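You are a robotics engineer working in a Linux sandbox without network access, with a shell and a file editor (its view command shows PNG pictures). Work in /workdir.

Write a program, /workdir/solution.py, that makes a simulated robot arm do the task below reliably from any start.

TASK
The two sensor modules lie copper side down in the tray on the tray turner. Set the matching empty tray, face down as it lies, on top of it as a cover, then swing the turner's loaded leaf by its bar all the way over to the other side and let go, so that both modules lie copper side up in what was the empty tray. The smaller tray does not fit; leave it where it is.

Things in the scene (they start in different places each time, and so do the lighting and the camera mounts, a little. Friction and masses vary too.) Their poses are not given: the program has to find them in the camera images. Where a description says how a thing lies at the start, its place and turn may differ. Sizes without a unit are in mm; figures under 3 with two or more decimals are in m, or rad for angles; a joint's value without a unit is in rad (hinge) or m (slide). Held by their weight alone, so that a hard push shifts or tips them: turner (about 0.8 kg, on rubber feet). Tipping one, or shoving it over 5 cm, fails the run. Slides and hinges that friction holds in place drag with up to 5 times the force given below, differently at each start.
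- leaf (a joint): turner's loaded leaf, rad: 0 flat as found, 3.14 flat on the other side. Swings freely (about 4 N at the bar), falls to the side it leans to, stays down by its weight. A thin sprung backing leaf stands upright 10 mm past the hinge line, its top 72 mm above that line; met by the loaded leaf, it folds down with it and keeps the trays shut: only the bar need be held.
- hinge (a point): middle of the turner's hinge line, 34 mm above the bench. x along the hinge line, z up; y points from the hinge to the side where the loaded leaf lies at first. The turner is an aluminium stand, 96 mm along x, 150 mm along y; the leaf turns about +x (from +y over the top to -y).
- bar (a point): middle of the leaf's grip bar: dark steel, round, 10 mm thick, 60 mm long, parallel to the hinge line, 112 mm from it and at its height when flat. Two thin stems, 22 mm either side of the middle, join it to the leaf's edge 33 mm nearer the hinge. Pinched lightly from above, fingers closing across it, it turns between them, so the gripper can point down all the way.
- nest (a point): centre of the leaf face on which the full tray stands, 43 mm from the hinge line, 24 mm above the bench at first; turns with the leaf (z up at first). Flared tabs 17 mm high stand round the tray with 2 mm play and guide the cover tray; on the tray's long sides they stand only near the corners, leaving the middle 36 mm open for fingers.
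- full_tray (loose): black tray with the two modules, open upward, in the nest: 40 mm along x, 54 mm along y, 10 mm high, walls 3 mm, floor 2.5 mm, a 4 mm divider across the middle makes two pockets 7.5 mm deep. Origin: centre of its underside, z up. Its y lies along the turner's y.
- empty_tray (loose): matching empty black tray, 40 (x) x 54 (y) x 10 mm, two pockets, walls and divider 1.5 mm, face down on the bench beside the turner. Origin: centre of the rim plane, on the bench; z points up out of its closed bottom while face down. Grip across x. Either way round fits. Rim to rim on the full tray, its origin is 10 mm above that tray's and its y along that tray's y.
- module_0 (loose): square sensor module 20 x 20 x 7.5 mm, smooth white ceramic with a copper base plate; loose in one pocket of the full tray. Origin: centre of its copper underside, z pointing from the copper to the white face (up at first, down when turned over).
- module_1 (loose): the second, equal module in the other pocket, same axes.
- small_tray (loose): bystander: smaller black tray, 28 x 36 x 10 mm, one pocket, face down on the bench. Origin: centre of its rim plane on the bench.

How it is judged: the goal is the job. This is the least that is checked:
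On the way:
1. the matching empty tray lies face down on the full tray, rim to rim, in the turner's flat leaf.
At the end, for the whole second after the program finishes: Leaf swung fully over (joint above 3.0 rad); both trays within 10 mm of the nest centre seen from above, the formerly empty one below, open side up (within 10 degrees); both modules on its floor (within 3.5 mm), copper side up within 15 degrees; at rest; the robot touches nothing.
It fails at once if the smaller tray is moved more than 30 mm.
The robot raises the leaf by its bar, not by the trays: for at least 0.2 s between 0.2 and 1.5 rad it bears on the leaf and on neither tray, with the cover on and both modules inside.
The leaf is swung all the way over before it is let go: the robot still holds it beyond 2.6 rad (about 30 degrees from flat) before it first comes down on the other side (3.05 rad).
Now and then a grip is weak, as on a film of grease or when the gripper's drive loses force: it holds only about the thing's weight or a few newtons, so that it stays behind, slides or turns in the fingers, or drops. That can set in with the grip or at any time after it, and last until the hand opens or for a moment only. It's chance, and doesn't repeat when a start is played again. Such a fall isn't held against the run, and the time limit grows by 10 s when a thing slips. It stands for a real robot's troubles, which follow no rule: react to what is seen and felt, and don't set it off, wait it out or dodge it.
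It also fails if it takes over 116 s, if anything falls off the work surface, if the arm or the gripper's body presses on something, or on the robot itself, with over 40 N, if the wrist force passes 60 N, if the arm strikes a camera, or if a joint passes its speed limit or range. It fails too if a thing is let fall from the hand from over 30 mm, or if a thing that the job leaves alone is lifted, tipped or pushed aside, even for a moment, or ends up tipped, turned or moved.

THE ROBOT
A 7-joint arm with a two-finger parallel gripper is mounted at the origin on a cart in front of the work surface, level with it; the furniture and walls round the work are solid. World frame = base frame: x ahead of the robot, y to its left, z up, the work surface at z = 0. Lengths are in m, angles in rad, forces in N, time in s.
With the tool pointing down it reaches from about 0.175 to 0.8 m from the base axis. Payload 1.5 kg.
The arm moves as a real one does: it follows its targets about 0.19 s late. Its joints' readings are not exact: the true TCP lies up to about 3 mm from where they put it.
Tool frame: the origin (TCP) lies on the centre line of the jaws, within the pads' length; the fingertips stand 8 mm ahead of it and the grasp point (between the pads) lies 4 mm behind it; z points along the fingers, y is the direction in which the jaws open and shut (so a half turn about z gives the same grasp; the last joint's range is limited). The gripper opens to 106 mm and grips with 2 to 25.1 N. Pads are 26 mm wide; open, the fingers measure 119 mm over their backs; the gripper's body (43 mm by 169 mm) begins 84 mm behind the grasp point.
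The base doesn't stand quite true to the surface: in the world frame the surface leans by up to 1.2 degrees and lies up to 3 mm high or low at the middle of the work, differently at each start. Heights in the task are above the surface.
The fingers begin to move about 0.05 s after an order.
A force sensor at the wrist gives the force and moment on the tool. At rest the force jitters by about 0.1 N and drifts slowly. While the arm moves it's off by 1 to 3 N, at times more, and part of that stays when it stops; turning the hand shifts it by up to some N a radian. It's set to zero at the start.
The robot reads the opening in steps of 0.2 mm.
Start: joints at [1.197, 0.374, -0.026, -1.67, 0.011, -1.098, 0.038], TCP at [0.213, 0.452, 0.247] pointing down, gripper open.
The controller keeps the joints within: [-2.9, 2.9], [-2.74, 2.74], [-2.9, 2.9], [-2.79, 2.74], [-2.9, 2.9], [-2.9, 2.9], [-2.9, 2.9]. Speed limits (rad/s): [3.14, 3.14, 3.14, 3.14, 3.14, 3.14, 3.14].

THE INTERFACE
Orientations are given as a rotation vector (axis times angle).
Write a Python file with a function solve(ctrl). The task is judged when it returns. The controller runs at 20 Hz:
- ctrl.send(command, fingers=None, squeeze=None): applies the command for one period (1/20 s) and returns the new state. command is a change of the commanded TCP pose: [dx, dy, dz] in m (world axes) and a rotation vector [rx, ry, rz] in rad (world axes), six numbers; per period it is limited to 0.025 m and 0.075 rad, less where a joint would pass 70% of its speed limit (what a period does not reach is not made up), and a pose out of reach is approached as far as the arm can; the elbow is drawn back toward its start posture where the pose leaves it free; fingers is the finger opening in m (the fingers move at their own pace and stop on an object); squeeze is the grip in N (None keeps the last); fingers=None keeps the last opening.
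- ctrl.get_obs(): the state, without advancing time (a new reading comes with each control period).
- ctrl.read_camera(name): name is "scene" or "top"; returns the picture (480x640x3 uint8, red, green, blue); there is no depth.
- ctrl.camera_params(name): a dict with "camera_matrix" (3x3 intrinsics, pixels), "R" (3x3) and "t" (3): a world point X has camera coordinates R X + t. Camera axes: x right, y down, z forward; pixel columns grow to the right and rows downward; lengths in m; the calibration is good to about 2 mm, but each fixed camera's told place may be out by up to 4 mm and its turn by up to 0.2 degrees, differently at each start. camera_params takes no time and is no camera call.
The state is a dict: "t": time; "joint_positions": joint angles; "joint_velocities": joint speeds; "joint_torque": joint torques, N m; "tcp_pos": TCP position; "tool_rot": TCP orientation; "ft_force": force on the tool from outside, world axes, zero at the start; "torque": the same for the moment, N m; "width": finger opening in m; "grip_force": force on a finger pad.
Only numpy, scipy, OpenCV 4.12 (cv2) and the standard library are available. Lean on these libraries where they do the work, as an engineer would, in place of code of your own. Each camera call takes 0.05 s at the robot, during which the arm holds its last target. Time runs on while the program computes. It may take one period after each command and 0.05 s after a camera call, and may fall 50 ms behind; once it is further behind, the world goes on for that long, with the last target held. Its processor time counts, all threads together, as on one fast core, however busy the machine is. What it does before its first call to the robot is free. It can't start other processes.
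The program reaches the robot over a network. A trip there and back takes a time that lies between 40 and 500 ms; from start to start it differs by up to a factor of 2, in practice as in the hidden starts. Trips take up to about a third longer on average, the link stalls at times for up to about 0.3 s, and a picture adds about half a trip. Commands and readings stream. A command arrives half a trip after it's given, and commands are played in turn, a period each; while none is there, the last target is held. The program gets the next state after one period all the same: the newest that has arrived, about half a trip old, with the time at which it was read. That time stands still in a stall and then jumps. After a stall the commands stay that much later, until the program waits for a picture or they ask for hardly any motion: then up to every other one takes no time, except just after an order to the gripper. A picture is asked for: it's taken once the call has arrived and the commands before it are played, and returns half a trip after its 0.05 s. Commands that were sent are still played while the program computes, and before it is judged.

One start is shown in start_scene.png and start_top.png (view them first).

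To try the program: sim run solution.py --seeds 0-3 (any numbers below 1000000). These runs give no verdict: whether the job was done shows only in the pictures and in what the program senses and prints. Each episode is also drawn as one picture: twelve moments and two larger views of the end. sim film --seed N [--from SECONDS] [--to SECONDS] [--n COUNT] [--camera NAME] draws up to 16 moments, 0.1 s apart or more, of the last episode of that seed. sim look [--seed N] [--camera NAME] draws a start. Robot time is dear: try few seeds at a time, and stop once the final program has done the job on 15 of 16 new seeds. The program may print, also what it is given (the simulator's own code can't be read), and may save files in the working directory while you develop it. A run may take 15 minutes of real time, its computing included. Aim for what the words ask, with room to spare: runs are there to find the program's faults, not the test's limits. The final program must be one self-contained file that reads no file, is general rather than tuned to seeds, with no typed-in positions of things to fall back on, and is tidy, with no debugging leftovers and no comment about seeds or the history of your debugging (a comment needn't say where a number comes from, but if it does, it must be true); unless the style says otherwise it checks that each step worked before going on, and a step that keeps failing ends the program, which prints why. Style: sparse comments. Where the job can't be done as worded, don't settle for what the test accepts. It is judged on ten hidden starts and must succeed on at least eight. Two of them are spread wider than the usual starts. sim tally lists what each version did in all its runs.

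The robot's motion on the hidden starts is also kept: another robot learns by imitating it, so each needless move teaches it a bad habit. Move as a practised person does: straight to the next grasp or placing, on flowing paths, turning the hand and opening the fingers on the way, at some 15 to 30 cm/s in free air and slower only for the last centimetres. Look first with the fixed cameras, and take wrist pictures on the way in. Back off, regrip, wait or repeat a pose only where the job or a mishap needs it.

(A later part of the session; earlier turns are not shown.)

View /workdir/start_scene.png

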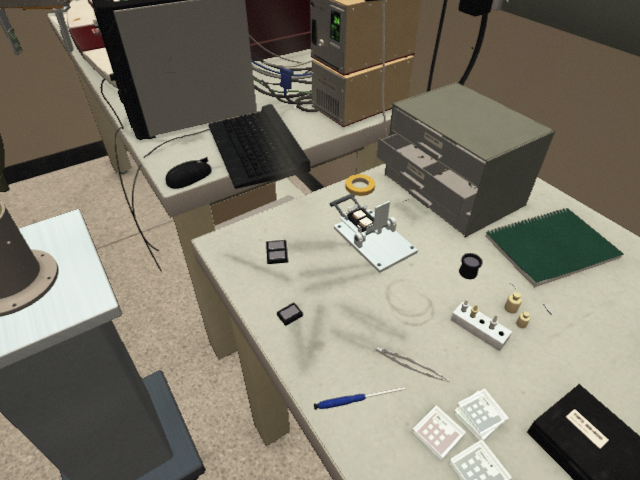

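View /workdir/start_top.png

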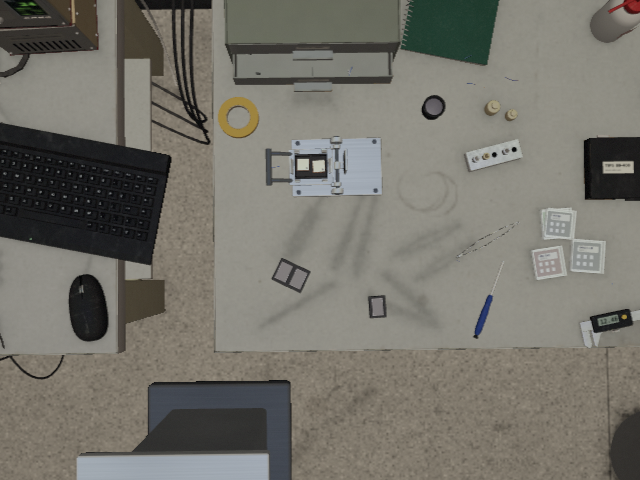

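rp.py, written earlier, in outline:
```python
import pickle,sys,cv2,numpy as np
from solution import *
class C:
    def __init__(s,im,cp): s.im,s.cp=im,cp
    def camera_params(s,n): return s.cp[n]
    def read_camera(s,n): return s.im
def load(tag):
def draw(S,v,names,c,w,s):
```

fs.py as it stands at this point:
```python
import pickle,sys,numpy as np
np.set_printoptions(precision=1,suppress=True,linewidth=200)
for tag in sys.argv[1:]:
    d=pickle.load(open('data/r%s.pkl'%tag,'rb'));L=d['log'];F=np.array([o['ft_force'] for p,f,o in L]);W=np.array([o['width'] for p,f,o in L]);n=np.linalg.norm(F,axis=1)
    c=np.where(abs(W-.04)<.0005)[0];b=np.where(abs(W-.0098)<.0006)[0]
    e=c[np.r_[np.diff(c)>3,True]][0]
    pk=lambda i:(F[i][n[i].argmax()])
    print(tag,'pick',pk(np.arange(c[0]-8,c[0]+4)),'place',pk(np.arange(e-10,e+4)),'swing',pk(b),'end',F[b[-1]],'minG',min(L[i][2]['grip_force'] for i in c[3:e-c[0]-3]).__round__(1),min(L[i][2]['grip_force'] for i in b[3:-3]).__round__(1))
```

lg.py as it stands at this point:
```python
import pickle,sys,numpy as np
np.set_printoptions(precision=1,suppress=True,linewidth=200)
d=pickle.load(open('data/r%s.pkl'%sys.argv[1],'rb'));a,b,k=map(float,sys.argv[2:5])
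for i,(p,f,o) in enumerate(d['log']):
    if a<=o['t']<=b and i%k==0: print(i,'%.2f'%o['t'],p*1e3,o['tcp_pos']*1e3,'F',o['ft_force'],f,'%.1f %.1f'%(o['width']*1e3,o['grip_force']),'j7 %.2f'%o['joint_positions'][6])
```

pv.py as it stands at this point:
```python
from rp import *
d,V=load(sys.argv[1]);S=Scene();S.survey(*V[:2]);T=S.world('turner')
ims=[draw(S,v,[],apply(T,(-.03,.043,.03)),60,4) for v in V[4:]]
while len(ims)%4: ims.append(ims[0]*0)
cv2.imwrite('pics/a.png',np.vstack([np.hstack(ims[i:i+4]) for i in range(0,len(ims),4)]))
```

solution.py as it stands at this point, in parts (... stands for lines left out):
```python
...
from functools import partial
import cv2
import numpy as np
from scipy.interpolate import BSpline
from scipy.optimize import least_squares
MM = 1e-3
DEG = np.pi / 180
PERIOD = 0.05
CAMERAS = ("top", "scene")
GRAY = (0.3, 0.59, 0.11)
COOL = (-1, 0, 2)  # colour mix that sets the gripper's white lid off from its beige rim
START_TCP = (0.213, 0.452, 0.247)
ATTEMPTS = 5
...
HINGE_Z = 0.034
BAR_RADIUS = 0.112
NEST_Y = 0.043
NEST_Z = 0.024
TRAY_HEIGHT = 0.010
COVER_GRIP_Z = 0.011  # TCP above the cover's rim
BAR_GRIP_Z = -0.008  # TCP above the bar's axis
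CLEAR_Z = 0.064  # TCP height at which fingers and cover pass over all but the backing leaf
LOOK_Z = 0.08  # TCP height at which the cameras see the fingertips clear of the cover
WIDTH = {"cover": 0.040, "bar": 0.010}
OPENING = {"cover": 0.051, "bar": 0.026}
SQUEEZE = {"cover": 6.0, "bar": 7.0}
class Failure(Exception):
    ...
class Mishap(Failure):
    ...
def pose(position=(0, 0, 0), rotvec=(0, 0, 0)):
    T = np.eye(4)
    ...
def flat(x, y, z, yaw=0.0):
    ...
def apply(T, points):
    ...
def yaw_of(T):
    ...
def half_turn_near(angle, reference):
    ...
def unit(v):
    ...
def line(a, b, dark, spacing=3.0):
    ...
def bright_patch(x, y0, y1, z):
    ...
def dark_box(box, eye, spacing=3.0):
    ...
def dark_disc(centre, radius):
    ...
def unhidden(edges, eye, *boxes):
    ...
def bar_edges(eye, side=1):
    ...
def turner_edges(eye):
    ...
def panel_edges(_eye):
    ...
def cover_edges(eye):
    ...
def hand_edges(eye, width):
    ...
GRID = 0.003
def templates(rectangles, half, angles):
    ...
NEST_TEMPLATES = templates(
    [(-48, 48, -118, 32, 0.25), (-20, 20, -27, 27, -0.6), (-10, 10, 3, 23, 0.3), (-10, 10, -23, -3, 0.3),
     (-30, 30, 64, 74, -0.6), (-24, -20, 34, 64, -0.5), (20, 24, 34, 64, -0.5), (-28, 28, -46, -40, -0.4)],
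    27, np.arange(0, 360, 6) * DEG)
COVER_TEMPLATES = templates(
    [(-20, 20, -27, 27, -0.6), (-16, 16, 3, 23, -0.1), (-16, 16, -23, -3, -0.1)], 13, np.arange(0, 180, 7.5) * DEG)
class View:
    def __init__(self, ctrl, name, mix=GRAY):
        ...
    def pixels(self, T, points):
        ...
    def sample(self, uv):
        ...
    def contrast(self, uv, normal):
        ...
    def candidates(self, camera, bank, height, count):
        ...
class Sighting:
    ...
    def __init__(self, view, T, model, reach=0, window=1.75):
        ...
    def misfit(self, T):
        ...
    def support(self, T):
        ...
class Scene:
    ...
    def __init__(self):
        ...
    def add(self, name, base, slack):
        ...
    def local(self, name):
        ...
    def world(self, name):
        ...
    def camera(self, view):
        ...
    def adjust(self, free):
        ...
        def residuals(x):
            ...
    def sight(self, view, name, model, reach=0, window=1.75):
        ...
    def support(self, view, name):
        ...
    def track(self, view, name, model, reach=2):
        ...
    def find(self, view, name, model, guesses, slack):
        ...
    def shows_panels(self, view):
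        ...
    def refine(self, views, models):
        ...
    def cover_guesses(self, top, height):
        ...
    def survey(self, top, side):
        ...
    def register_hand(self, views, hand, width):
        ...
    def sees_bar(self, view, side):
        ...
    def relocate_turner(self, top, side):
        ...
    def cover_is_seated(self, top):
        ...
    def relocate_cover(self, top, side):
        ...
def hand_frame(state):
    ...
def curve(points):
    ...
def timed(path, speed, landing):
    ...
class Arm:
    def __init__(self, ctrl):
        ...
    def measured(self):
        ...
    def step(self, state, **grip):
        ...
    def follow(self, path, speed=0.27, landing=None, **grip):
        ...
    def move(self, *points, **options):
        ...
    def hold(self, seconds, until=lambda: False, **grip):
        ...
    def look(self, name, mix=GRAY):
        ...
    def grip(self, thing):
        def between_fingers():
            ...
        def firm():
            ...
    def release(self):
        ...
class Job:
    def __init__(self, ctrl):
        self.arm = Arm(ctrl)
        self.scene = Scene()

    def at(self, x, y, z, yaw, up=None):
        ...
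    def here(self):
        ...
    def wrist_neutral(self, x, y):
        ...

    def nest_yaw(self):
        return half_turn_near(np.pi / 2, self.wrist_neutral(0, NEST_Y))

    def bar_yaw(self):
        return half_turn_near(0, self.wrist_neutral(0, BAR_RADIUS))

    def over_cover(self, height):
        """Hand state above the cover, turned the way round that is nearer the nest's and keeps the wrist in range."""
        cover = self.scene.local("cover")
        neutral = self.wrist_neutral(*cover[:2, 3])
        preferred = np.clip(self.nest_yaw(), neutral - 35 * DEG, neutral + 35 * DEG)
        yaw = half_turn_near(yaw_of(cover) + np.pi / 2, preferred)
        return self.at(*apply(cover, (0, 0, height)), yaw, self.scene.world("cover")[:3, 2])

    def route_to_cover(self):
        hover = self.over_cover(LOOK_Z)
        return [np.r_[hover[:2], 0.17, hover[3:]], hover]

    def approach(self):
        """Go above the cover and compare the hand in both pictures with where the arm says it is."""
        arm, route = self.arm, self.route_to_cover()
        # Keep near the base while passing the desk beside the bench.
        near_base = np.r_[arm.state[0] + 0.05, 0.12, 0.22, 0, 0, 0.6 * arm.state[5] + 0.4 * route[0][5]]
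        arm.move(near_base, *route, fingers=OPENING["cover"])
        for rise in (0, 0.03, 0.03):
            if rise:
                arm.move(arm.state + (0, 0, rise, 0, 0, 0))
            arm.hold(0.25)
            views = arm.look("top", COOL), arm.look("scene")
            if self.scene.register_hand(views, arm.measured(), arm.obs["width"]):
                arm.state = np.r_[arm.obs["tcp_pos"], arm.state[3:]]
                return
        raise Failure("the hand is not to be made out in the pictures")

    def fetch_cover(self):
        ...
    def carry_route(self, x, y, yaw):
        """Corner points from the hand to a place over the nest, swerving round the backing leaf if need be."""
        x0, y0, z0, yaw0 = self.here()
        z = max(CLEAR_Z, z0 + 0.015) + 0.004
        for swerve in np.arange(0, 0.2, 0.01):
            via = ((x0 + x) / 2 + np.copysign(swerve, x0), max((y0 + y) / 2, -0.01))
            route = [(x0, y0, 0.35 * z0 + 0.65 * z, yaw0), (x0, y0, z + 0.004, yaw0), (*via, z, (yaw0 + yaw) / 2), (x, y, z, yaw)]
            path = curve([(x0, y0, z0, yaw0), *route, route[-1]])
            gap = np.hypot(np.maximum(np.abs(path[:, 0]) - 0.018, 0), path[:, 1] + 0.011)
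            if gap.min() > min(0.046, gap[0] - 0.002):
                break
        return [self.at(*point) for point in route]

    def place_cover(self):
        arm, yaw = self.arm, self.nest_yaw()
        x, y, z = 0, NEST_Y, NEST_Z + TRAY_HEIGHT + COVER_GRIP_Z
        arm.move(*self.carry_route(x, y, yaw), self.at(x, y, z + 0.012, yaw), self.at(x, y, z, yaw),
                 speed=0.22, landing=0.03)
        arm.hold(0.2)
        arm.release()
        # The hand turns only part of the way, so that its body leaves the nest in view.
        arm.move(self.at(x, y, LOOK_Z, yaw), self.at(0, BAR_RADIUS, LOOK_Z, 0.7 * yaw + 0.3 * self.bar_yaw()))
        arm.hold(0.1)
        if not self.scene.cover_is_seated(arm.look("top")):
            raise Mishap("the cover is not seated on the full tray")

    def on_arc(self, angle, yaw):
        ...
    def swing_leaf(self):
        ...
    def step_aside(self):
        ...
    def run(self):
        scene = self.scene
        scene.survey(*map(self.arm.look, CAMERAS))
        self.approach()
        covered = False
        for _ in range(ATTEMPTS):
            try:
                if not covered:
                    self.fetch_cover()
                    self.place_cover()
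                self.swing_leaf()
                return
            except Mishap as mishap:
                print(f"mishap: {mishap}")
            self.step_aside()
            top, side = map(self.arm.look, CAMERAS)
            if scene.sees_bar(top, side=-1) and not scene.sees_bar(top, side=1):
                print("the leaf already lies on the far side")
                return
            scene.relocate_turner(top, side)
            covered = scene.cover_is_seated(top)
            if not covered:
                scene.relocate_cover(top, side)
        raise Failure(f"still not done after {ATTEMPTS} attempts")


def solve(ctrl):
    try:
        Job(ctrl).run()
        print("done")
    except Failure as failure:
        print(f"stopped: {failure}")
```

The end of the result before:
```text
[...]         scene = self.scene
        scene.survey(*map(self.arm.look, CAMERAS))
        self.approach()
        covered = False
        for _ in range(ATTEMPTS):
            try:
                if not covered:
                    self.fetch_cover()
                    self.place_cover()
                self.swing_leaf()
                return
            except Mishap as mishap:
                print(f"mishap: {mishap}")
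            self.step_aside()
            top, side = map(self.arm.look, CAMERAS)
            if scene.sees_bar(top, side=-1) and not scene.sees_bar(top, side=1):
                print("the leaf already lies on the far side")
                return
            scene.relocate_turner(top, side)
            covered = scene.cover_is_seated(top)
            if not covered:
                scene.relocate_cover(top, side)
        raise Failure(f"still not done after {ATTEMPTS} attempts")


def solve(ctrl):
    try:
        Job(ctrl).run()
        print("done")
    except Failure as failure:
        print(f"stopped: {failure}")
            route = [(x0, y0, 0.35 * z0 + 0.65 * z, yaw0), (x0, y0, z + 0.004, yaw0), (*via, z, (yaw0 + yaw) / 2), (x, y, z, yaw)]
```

```bash
cd /workdir; python3 - <<'E'
s=open('solution.py').read()
def rep(a,b):
    global s
    assert s.count(a)==1,a
    s=s.replace(a,b)
a=s.index("    def over_cover");b=s.index("    def approach")
s=s[:a]+'''    def choose_pick_yaw(self):
        """Take the cover the way round that is nearer the nest's and keeps the wrist in range."""
        cover = self.scene.local("cover")
        neutral = self.wrist_neutral(*cover[:2, 3])
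        preferred = np.clip(self.nest_yaw(), neutral - 35 * DEG, neutral + 35 * DEG)
        self.pick_yaw = half_turn_near(yaw_of(cover) + np.pi / 2, preferred)

    def over_cover(self, height):
        cover = self.scene.local("cover")
        yaw = half_turn_near(yaw_of(cover) + np.pi / 2, self.pick_yaw)
        return self.at(*apply(cover, (0, 0, height)), yaw, self.scene.world("cover")[:3, 2])

    def route_to_cover(self):
        hover = self.over_cover(LOOK_Z)
        return [np.r_[hover[:2], 0.17, hover[3:]], hover]

'''+s[b:]
rep("        self.scene = Scene()\n","        self.scene = Scene()\n        self.pick_yaw = None\n")
rep("        self.approach()\n","        self.choose_pick_yaw()\n        self.approach()\n")
rep("                scene.relocate_cover(top, side)\n","                scene.relocate_cover(top, side)\n                self.choose_pick_yaw()\n")
rep("arm.state[0] + 0.05","arm.state[0] + 0.02")
rep('''(x0, y0, z + 0.004, yaw0), (*via''','''(x0, y0, z + 0.004, yaw0),
                     (*via''')
rep('''        if not self.scene.cover_is_seated(arm.look("top")):
            raise Mishap("the cover is not seated on the full tray")
''','''        if not self.scene.cover_is_seated(arm.look("top")):
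            raise Mishap("the cover is not seated on the full tray")
        print("cover seated, {:.1f} and {:.1f} mm off centre".format(*(self.scene.local("cover")[:2, 3] - (x, y)) / MM))
''')
rep('print("done")','print("done: the leaf lies on the far side")')
rep('''                print("the leaf already lies on the far side")
''','')
open('solution.py','w').write(s)
E
awk 'length>120' solution.py; cat > t9.py <<'E'
from rp import *
d,V=load('481407');S=Scene();S.survey(*V[:2])
try: S.relocate_cover(*V[4:6]);print('accepted')
except Failure as e: print('flipped ->',e)
class K:
    def get_obs(s): return dict(tcp_pos=np.array(START_TCP),tool_rot=np.array([2.651,1.681,0]),width=.106)
J=Job(K());J.scene.add('turner',flat(.55,-.28,0),np.zeros(6));worst=[]
for x0 in np.arange(-.25,.26,.025):
  for y0 in np.arange(-.25,.26,.025):
    if np.hypot(max(abs(x0)-.048,0),max(abs(y0)-.075,0))<.05: continue
    J.arm.state=J.at(x0,y0,.011,0);z=.045
    P=timed(curve([J.arm.state,*J.carry_route(0,NEST_Y,1.5),J.at(0,NEST_Y,z+.012,1.5),J.at(0,NEST_Y,z,1.5)]),.22,.03)
    q=P[:,:3]-(.55,-.28,0);gap=np.hypot(np.maximum(abs(q[:,0])-.018,0),q[:,1]+.011)
    dn=np.hypot(q[:,0],q[:,1]-NEST_Y);ds=np.hypot(q[:,0]-x0,q[:,1]-y0)
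    worst.append((gap.min()*1e3,(q[(dn>.0015)&(dn<.04),2].min()-.011)*1e3,(q[(ds>.008)&(dn>.01),2].min()-.011)*1e3,np.abs(np.diff(P,axis=0)).max(0)[5],len(P)*.05))
print(np.min(worst,0),np.max(worst,0))
E
python3 t9.py
```

```text
flipped -> the cover is not to be seen lying face down
[46.05 53.12 54.55  0.05  2.4 ] [54.   54.37 56.34  0.06  3.2 ]
```

```bash
cd /workdir; sim run solution.py --seeds 100-107 2>&1 | grep -v 'printed'| sed 's/(forces.*limit)//'
```

```text
seed 100: ran (22.08 s, 0.14 s of it while the program computed)
  peaks : {'wrist_N': 13.82, 'joint_speed': 0.31}
    cover seated, 0.4 and -0.2 mm off centre
    done: the leaf lies on the far side
seed 101: ran (20.62 s, 0.2 s of it while the program computed)
  peaks : {'wrist_N': 9.27, 'joint_speed': 0.33}
    cover seated, -1.3 and 0.0 mm off centre
    done: the leaf lies on the far side
seed 102: ran (20.72 s, 0.16 s of it while the program computed)
  peaks : {'wrist_N': 9.63, 'joint_speed': 0.35}
    cover seated, 0.3 and 0.0 mm off centre
    done: the leaf lies on the far side
seed 103: ran (21.72 s, 0.16 s of it while the program computed)
  peaks : {'wrist_N': 8.28, 'joint_speed': 0.45}
    cover seated, -0.4 and 0.0 mm off centre
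    done: the leaf lies on the far side
seed 104: ran (18.51 s, 0.14 s of it while the program computed)
  peaks : {'wrist_N': 9.64, 'joint_speed': 0.35}
    cover seated, -0.4 and -0.7 mm off centre
    done: the leaf lies on the far side
seed 105: ran (20.62 s, 0.17 s of it while the program computed)
  peaks : {'wrist_N': 11.25, 'joint_speed': 0.39}
    cover seated, -0.8 and -1.0 mm off centre
    done: the leaf lies on the far side
seed 106: ran (20.52 s, 0.22 s of it while the program computed)
  peaks : {'wrist_N': 9.88, 'joint_speed': 0.35}
    cover seated, -0.1 and -1.2 mm off centre
    done: the leaf lies on the far side
seed 107: ran (21.4 s, 0.2 s of it while the program computed)
  peaks : {'wrist_N': 12.06, 'joint_speed': 0.33}
    cover seated, 0.1 and -0.4 mm off centre
    done: the leaf lies on the far side
seed 100 drawn, picture: /workdir/pics/film_43_100.png
seed 101 drawn, picture: /workdir/pics/film_43_101.png
seed 102 drawn, picture: /workdir/pics/film_43_102.png
seed 103 drawn, picture: /workdir/pics/film_43_103.png
seed 104 drawn, picture: /workdir/pics/film_43_104.png
seed 105 drawn, picture: /workdir/pics/film_43_105.png
seed 106 drawn, picture: /workdir/pics/film_43_106.png
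seed 107 drawn, picture: /workdir/pics/film_43_107.png
8 run
```

```bash
cd /workdir; sim run solution.py --seeds 108-115 2>&1 | grep -v 'printed\|drawn'| sed 's/(forces.*limit)//'; python3 - <<'E'
import cv2,glob,numpy as np
ims=[cv2.imread(sorted(glob.glob('pics/film_*_%d.png'%s))[-1])[675:] for s in range(100,116)]
t=[np.hstack([i[60:340,190:500],i[130:410,820:1130]]) for i in ims]+[np.zeros((280,620,3),np.uint8)]*2
cv2.imwrite('pics/a.png',np.vstack([np.hstack(t[i:i+3]) for i in range(0,18,3)]))
E
sim film --seed 105 --from 4 --to 19 --n 16
```

View /workdir/pics/a.png

```text
seed 108: ran (21.16 s, 0.14 s of it while the program computed)
  peaks : {'wrist_N': 11.33, 'joint_speed': 0.32}
    cover seated, 0.2 and -2.1 mm off centre
    done: the leaf lies on the far side
seed 109: ran (35.04 s, 0.37 s of it while the program computed)
  peaks : {'wrist_N': 13.22, 'joint_speed': 0.32}
    mishap: the cover slipped out of the fingers
    mishap: the cover slipped out of the fingers
    cover seated, -1.6 and -0.5 mm off centre
    done: the leaf lies on the far side
seed 110: ran (19.19 s, 0.16 s of it while the program computed)
  peaks : {'wrist_N': 8.79, 'joint_speed': 0.37}
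    cover seated, -0.6 and -0.8 mm off centre
    done: the leaf lies on the far side
seed 111: ran (20.56 s, 0.15 s of it while the program computed)
  peaks : {'wrist_N': 13.79, 'joint_speed': 0.32}
    cover seated, 0.9 and -0.4 mm off centre
    done: the leaf lies on the far side
seed 112: ran (19.18 s, 0.19 s of it while the program computed)
  peaks : {'wrist_N': 10.26, 'joint_speed': 0.35}
    cover seated, 1.1 and -0.1 mm off centre
    done: the leaf lies on the far side
seed 113: ran (20.52 s, 0.14 s of it while the program computed)
  peaks : {'wrist_N': 8.03, 'joint_speed': 0.32}
    cover seated, -1.4 and -0.5 mm off centre
    done: the leaf lies on the far side
seed 114: ran (19.7 s, 0.23 s of it while the program computed)
  peaks : {'wrist_N': 9.2, 'joint_speed': 0.34}
    cover seated, -1.0 and 0.4 mm off centre
    done: the leaf lies on the far side
seed 115: ran (22.16 s, 0.19 s of it while the program computed)
  peaks : {'wrist_N': 12.64, 'joint_speed': 0.33}
    cover seated, 0.3 and 0.0 mm off centre
    done: the leaf lies on the far side
8 run
picture: /workdir/pics/part_0_105.png
```

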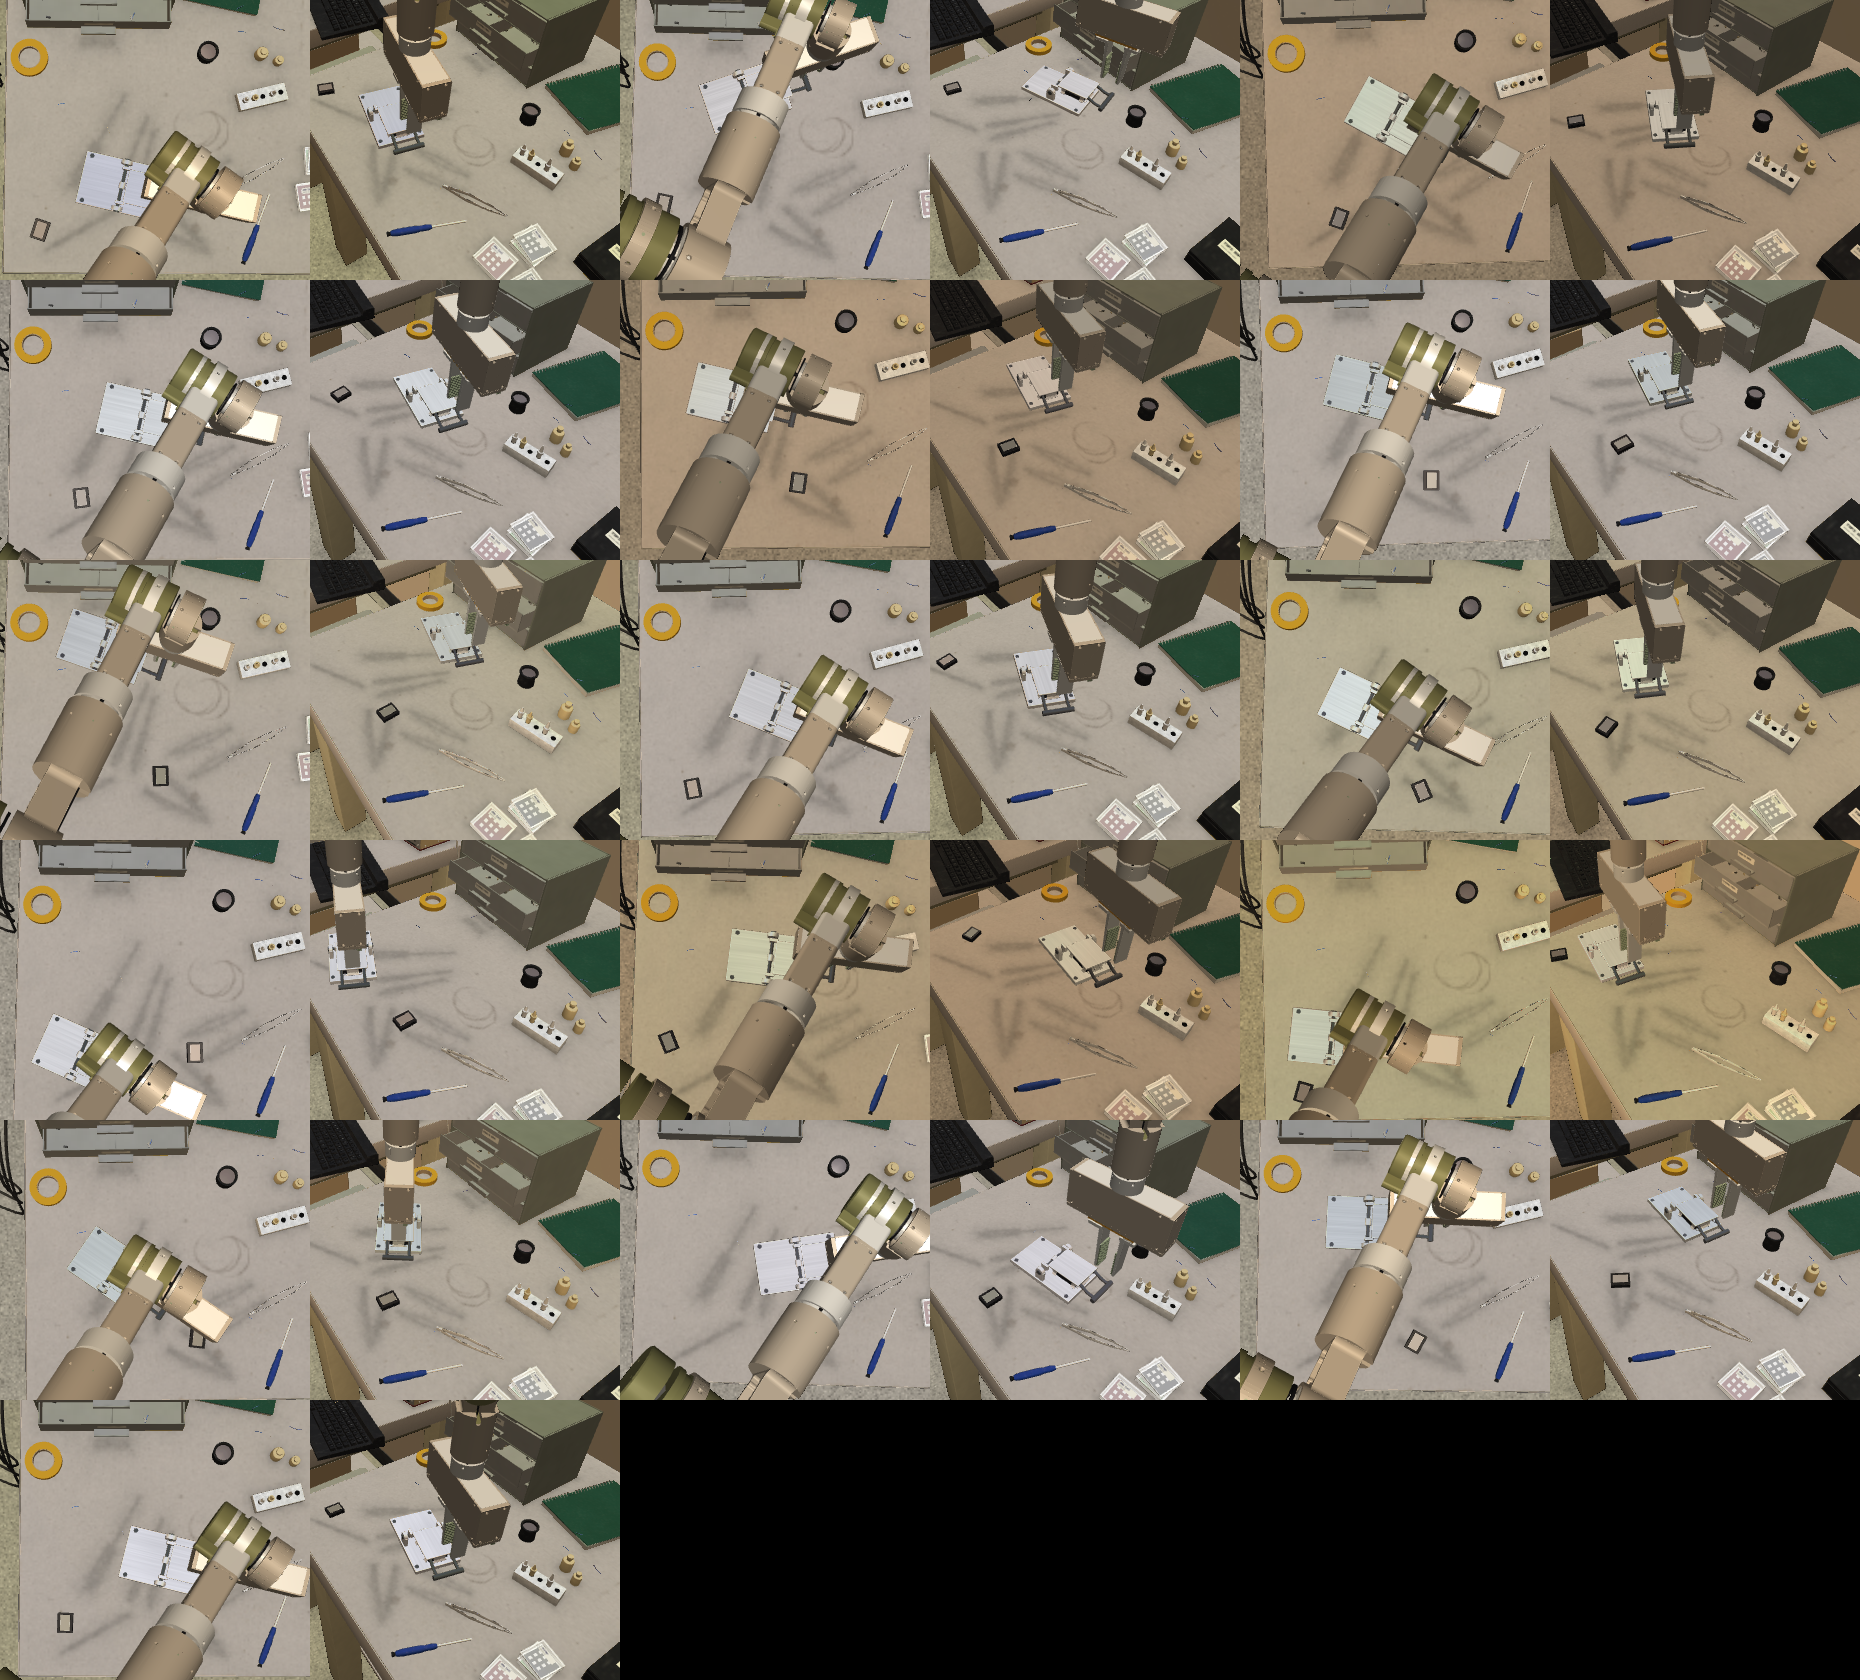

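```bash
cd /workdir; sim film --seed 109 --from 6 --to 24 --n 16; cat solution.py wrap.txt > dev.py; sim run dev.py --seeds 109 | tee /tmp/o; t=$(grep tag /tmp/o | awk '{print $2}'); python3 fs.py $t;  python3 lg.py $t 6 12 3
```

```text
picture: /workdir/pics/part_1_109.png
seed 109: ran (19.52 s, 0.18 s of it while the program computed)
  peaks (forces smoothed over 0.04 s; joint_speed as a share of its limit): {'wrist_N': 13.2, 'joint_speed': 0.32}
  printed:
    cover seated, -1.2 and -0.3 mm off centre
    done: the leaf lies on the far side
    tag 184924
seed 109 drawn, picture: /workdir/pics/film_52_109.png
1 run
184924 pick [-0.2  0.6  3.8] place [-1.   0.4  0.3] swing [ 0.7  7.  11.7] end [-0.6 -2.8 -0.5] minG 6.0 7.0
84 6.06 [ 544.9 -229.3   24. ] [ 548.6 -229.2   78.7] F [-0.6 -0.1 -0.2] 0.051 51.1 0.0 j7 -0.66
87 6.21 [ 544.8 -229.4   16.5] [ 549.  -229.6   73.3] F [-0.9 -0.  -0.4] 0.051 51.1 0.0 j7 -0.66
90 6.34 [ 544.8 -229.4   13.3] [ 547.2 -229.1   55.7] F [-0.9  0.6 -0. ] 0.051 51.1 0.0 j7 -0.66
93 6.52 [ 544.8 -229.4   13.3] [ 544.9 -228.8   31. ] F [-0.4  0.7  0.2] 0.051 51.1 0.0 j7 -0.65
96 6.66 [ 544.8 -229.4   13.3] [ 545.3 -229.3   21. ] F [-0.3 -0.6  0.5] 0.0 51.1 0.0 j7 -0.65
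99 6.82 [ 544.8 -229.4   13.3] [ 545.1 -229.3   14.8] F [-0.2  0.2 -0.3] 0.0 51.1 0.0 j7 -0.64
102 6.94 [ 544.8 -229.4   13.3] [ 545.4 -229.4   13.6] F [-0.2  0.2  0.4] 0.0 48.5 0.0 j7 -0.64
105 7.11 [ 544.8 -229.4   16.7] [ 545.5 -229.5   13.1] F [-0.3  0.3  3.3] 0.0 40.0 6.0 j7 -0.63
108 7.26 [ 544.9 -229.1   34.7] [ 545.5 -229.5   13.1] F [-0.3  0.3  4.1] 0.0 40.0 6.0 j7 -0.63
111 7.41 [ 544.9 -228.7   58.6] [ 545.5 -229.5   13.1] F [-0.3  0.4  4.5] 0.0 40.0 6.0 j7 -0.62
114 7.57 [ 542.5 -226.1   69.1] [ 544.2 -228.7   13.5] F [ 0.2  0.3 -0.9] 0.0 40.0 6.0 j7 -0.61
117 7.67 [ 533.9 -217.    72.3] [ 543.8 -228.4   20.8] F [-0.3  0.1 -1. ] 0.0 40.0 6.0 j7 -0.61
120 7.81 [ 520.4 -203.    71.2] [ 543.9 -228.4   39.1] F [-0.6 -0.5 -0.4] 0.0 40.0 6.0 j7 -0.60
123 8.02 [ 504.3 -187.8   70. ] [ 545.2 -227.6   63.6] F [ 0.7 -0.5 -0.7] 0.0 40.0 6.0 j7 -0.61
126 8.16 [ 485.6 -171.5   69.4] [ 538.7 -221.3   69.6] F [-1.6  0.4 -1.2] 0.0 40.0 6.0 j7 -0.67
129 8.29 [ 466.6 -155.8   68.5] [ 529.3 -211.6   71.4] F [ 0.6 -1.  -0.4] 0.0 40.0 6.0 j7 -0.76
132 8.43 [ 456.3 -147.2   65.5] [ 517.  -199.4   71.1] F [ 0.7 -1.2 -0.9] 0.0 40.0 6.0 j7 -0.88
135 8.61 [ 455.1 -146.4   58. ] [ 496.6 -180.8   70.5] F [ 0.7 -0.7 -2.4] 0.0 40.0 6.0 j7 -1.05
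138 8.77 [ 455.1 -146.5   52.8] [ 477.1 -164.    70. ] F [-0.6 -0.8 -0.6] 0.0 40.0 6.0 j7 -1.18
141 8.91 [ 455.1 -146.6   48.3] [ 463.9 -153.8   68.4] F [ 0.3 -1.2  0.2] 0.0 40.0 6.0 j7 -1.27
144 9.07 [ 455.1 -146.6   46. ] [ 458.6 -148.8   63.4] F [0.1 0.5 0.4] 0.0 40.0 6.0 j7 -1.32
147 9.22 [ 455.1 -146.6   46. ] [ 456.7 -147.2   56. ] F [-0.1 -0.7  0.8] 0.0 40.0 6.0 j7 -1.33
150 9.37 [ 455.1 -146.6   46. ] [ 456.1 -146.7   50.5] F [ 0.2 -0.3 -0.5] 0.051 40.0 6.0 j7 -1.34
153 9.51 [ 455.1 -146.6   46. ] [ 455.4 -146.4   46.8] F [ 0.   0.  -0.3] 0.051 40.0 6.0 j7 -1.35
156 9.66 [ 455.1 -146.6   46. ] [ 454.4 -146.1   45.5] F [-0.1  0.1  0.4] 0.051 44.7 0.0 j7 -1.35
159 9.79 [ 455.2 -146.4   49.5] [ 454.9 -146.3   45.5] F [-0.2  0.2  0.4] 0.051 50.7 0.0 j7 -1.36
162 9.94 [ 457.7 -140.    64.5] [ 455.3 -146.3   45.5] F [-0.3 -0.3  0.2] 0.051 50.9 0.0 j7 -1.36
165 10.11 [ 464.1 -124.2   74.7] [ 455.5 -146.4   45.5] F [-0.1 -0.1  0.2] 0.051 51.1 0.0 j7 -1.37
168 10.27 [ 473.3 -101.7   79.3] [ 454.8 -146.1   46.6] F [-0.8  0.1  0.4] 0.051 51.1 0.0 j7 -1.37
171 10.39 [479.3 -87.1  80. ] [ 455.8 -144.1   55.1] F [ 0.1 -0.8 -0.2] 0.051 51.1 0.0 j7 -1.36
174 10.56 [481.3 -82.2  79.9] [ 461.5 -132.3   68.6] F [-0.6 -1.1  1.8] 0.051 51.1 0.0 j7 -1.27
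177 11.21 [481.3 -82.2  79.8] [481.6 -82.4  80. ] F [ 0.1 -0.5  0.3] 0.026 51.1 0.0 j7 -0.88
180 11.37 [481.3 -82.2  78.6] [481.6 -82.3  79.7] F [-0.2 -0.1  0. ] 0.026 51.1 0.0 j7 -0.88
183 11.50 [481.3 -82.3  75.8] [481.6 -82.3  79.5] F [-0.2 -0.4  0.2] 0.026 40.4 0.0 j7 -0.88
186 11.65 [481.3 -82.3  71.8] [481.5 -82.2  79. ] F [-0.5  0.3  0. ] 0.026 26.7 0.0 j7 -0.86
189 11.81 [481.3 -82.4  67.6] [481.4 -82.1  77.1] F [ 0.2 -0.4 -0.6] 0.026 25.9 0.0 j7 -0.79
192 11.97 [481.3 -82.5  63.3] [481.4 -82.   73.8] F [ 0.3  0.8 -0.2] 0.026 25.9 0.0 j7 -0.67
```

View /workdir/pics/part_1_109.png

```bash
cd /workdir; sim tally | tail -30; grep -n "DEV\|seed\|open(" solution.py; rm -f dev*.py
```

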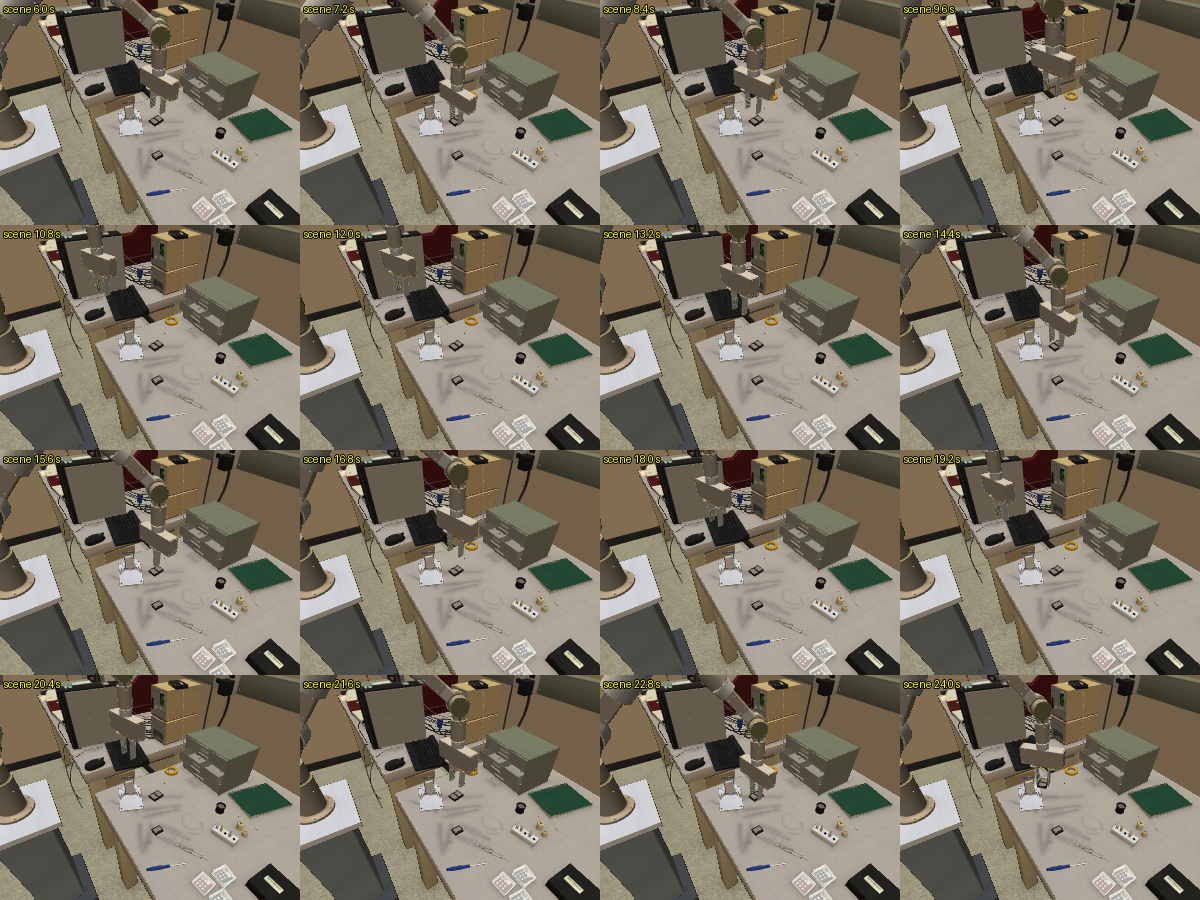

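```text
versions 1-6: 20 runs
version 7, dev.py: 6 runs, on seeds 20-25; peak wrist force 16 N, highest fall 1 mm, largest shift of a thing to be left alone 0 mm
version 8, dev_cover18.py: 1 runs, on seeds 24; peak wrist force 11 N, highest fall 43 mm, largest shift of a thing to be left alone 0 mm
version 9, dev_cover30.py: 1 runs, on seeds 22; peak wrist force 11 N, highest fall 29 mm, largest shift of a thing to be left alone 0 mm
version 10, dev_bar10.py: 1 runs, on seeds 25; peak wrist force 11 N, highest fall 5 mm, largest shift of a thing to be left alone 0 mm
version 11, dev_weak8.py: 1 runs, on seeds 23; peak wrist force 6 N, highest fall 1 mm, largest shift of a thing to be left alone 0 mm
version 12, dev_cover36.py: 1 runs, on seeds 22; peak wrist force 7 N, highest fall 11 mm, largest shift of a thing to be left alone 0 mm
version 13, dev_cover24.py: 1 runs, on seeds 20; peak wrist force 13 N, highest fall 1 mm, largest shift of a thing to be left alone 0 mm
version 14, dev_cover22.py: 1 runs, on seeds 23; peak wrist force 10 N, highest fall 32 mm, largest shift of a thing to be left alone 0 mm
version 15, dev_bar22.py: 1 runs, on seeds 25; peak wrist force 6 N, highest fall 0 mm, largest shift of a thing to be left alone 0 mm
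version 16, dev_bar38.py: 1 runs, on seeds 21; peak wrist force 16 N, highest fall 1 mm, largest shift of a thing to be left alone 0 mm
version 17, solution.py as it stands: 16 runs, on seeds 100-115; peak wrist force 14 N, highest fall 1 mm, largest shift of a thing to be left alone 0 mm
version 18, dev.py: 1 runs, on seeds 109; peak wrist force 13 N, highest fall 0 mm, largest shift of a thing to be left alone 0 mm
```

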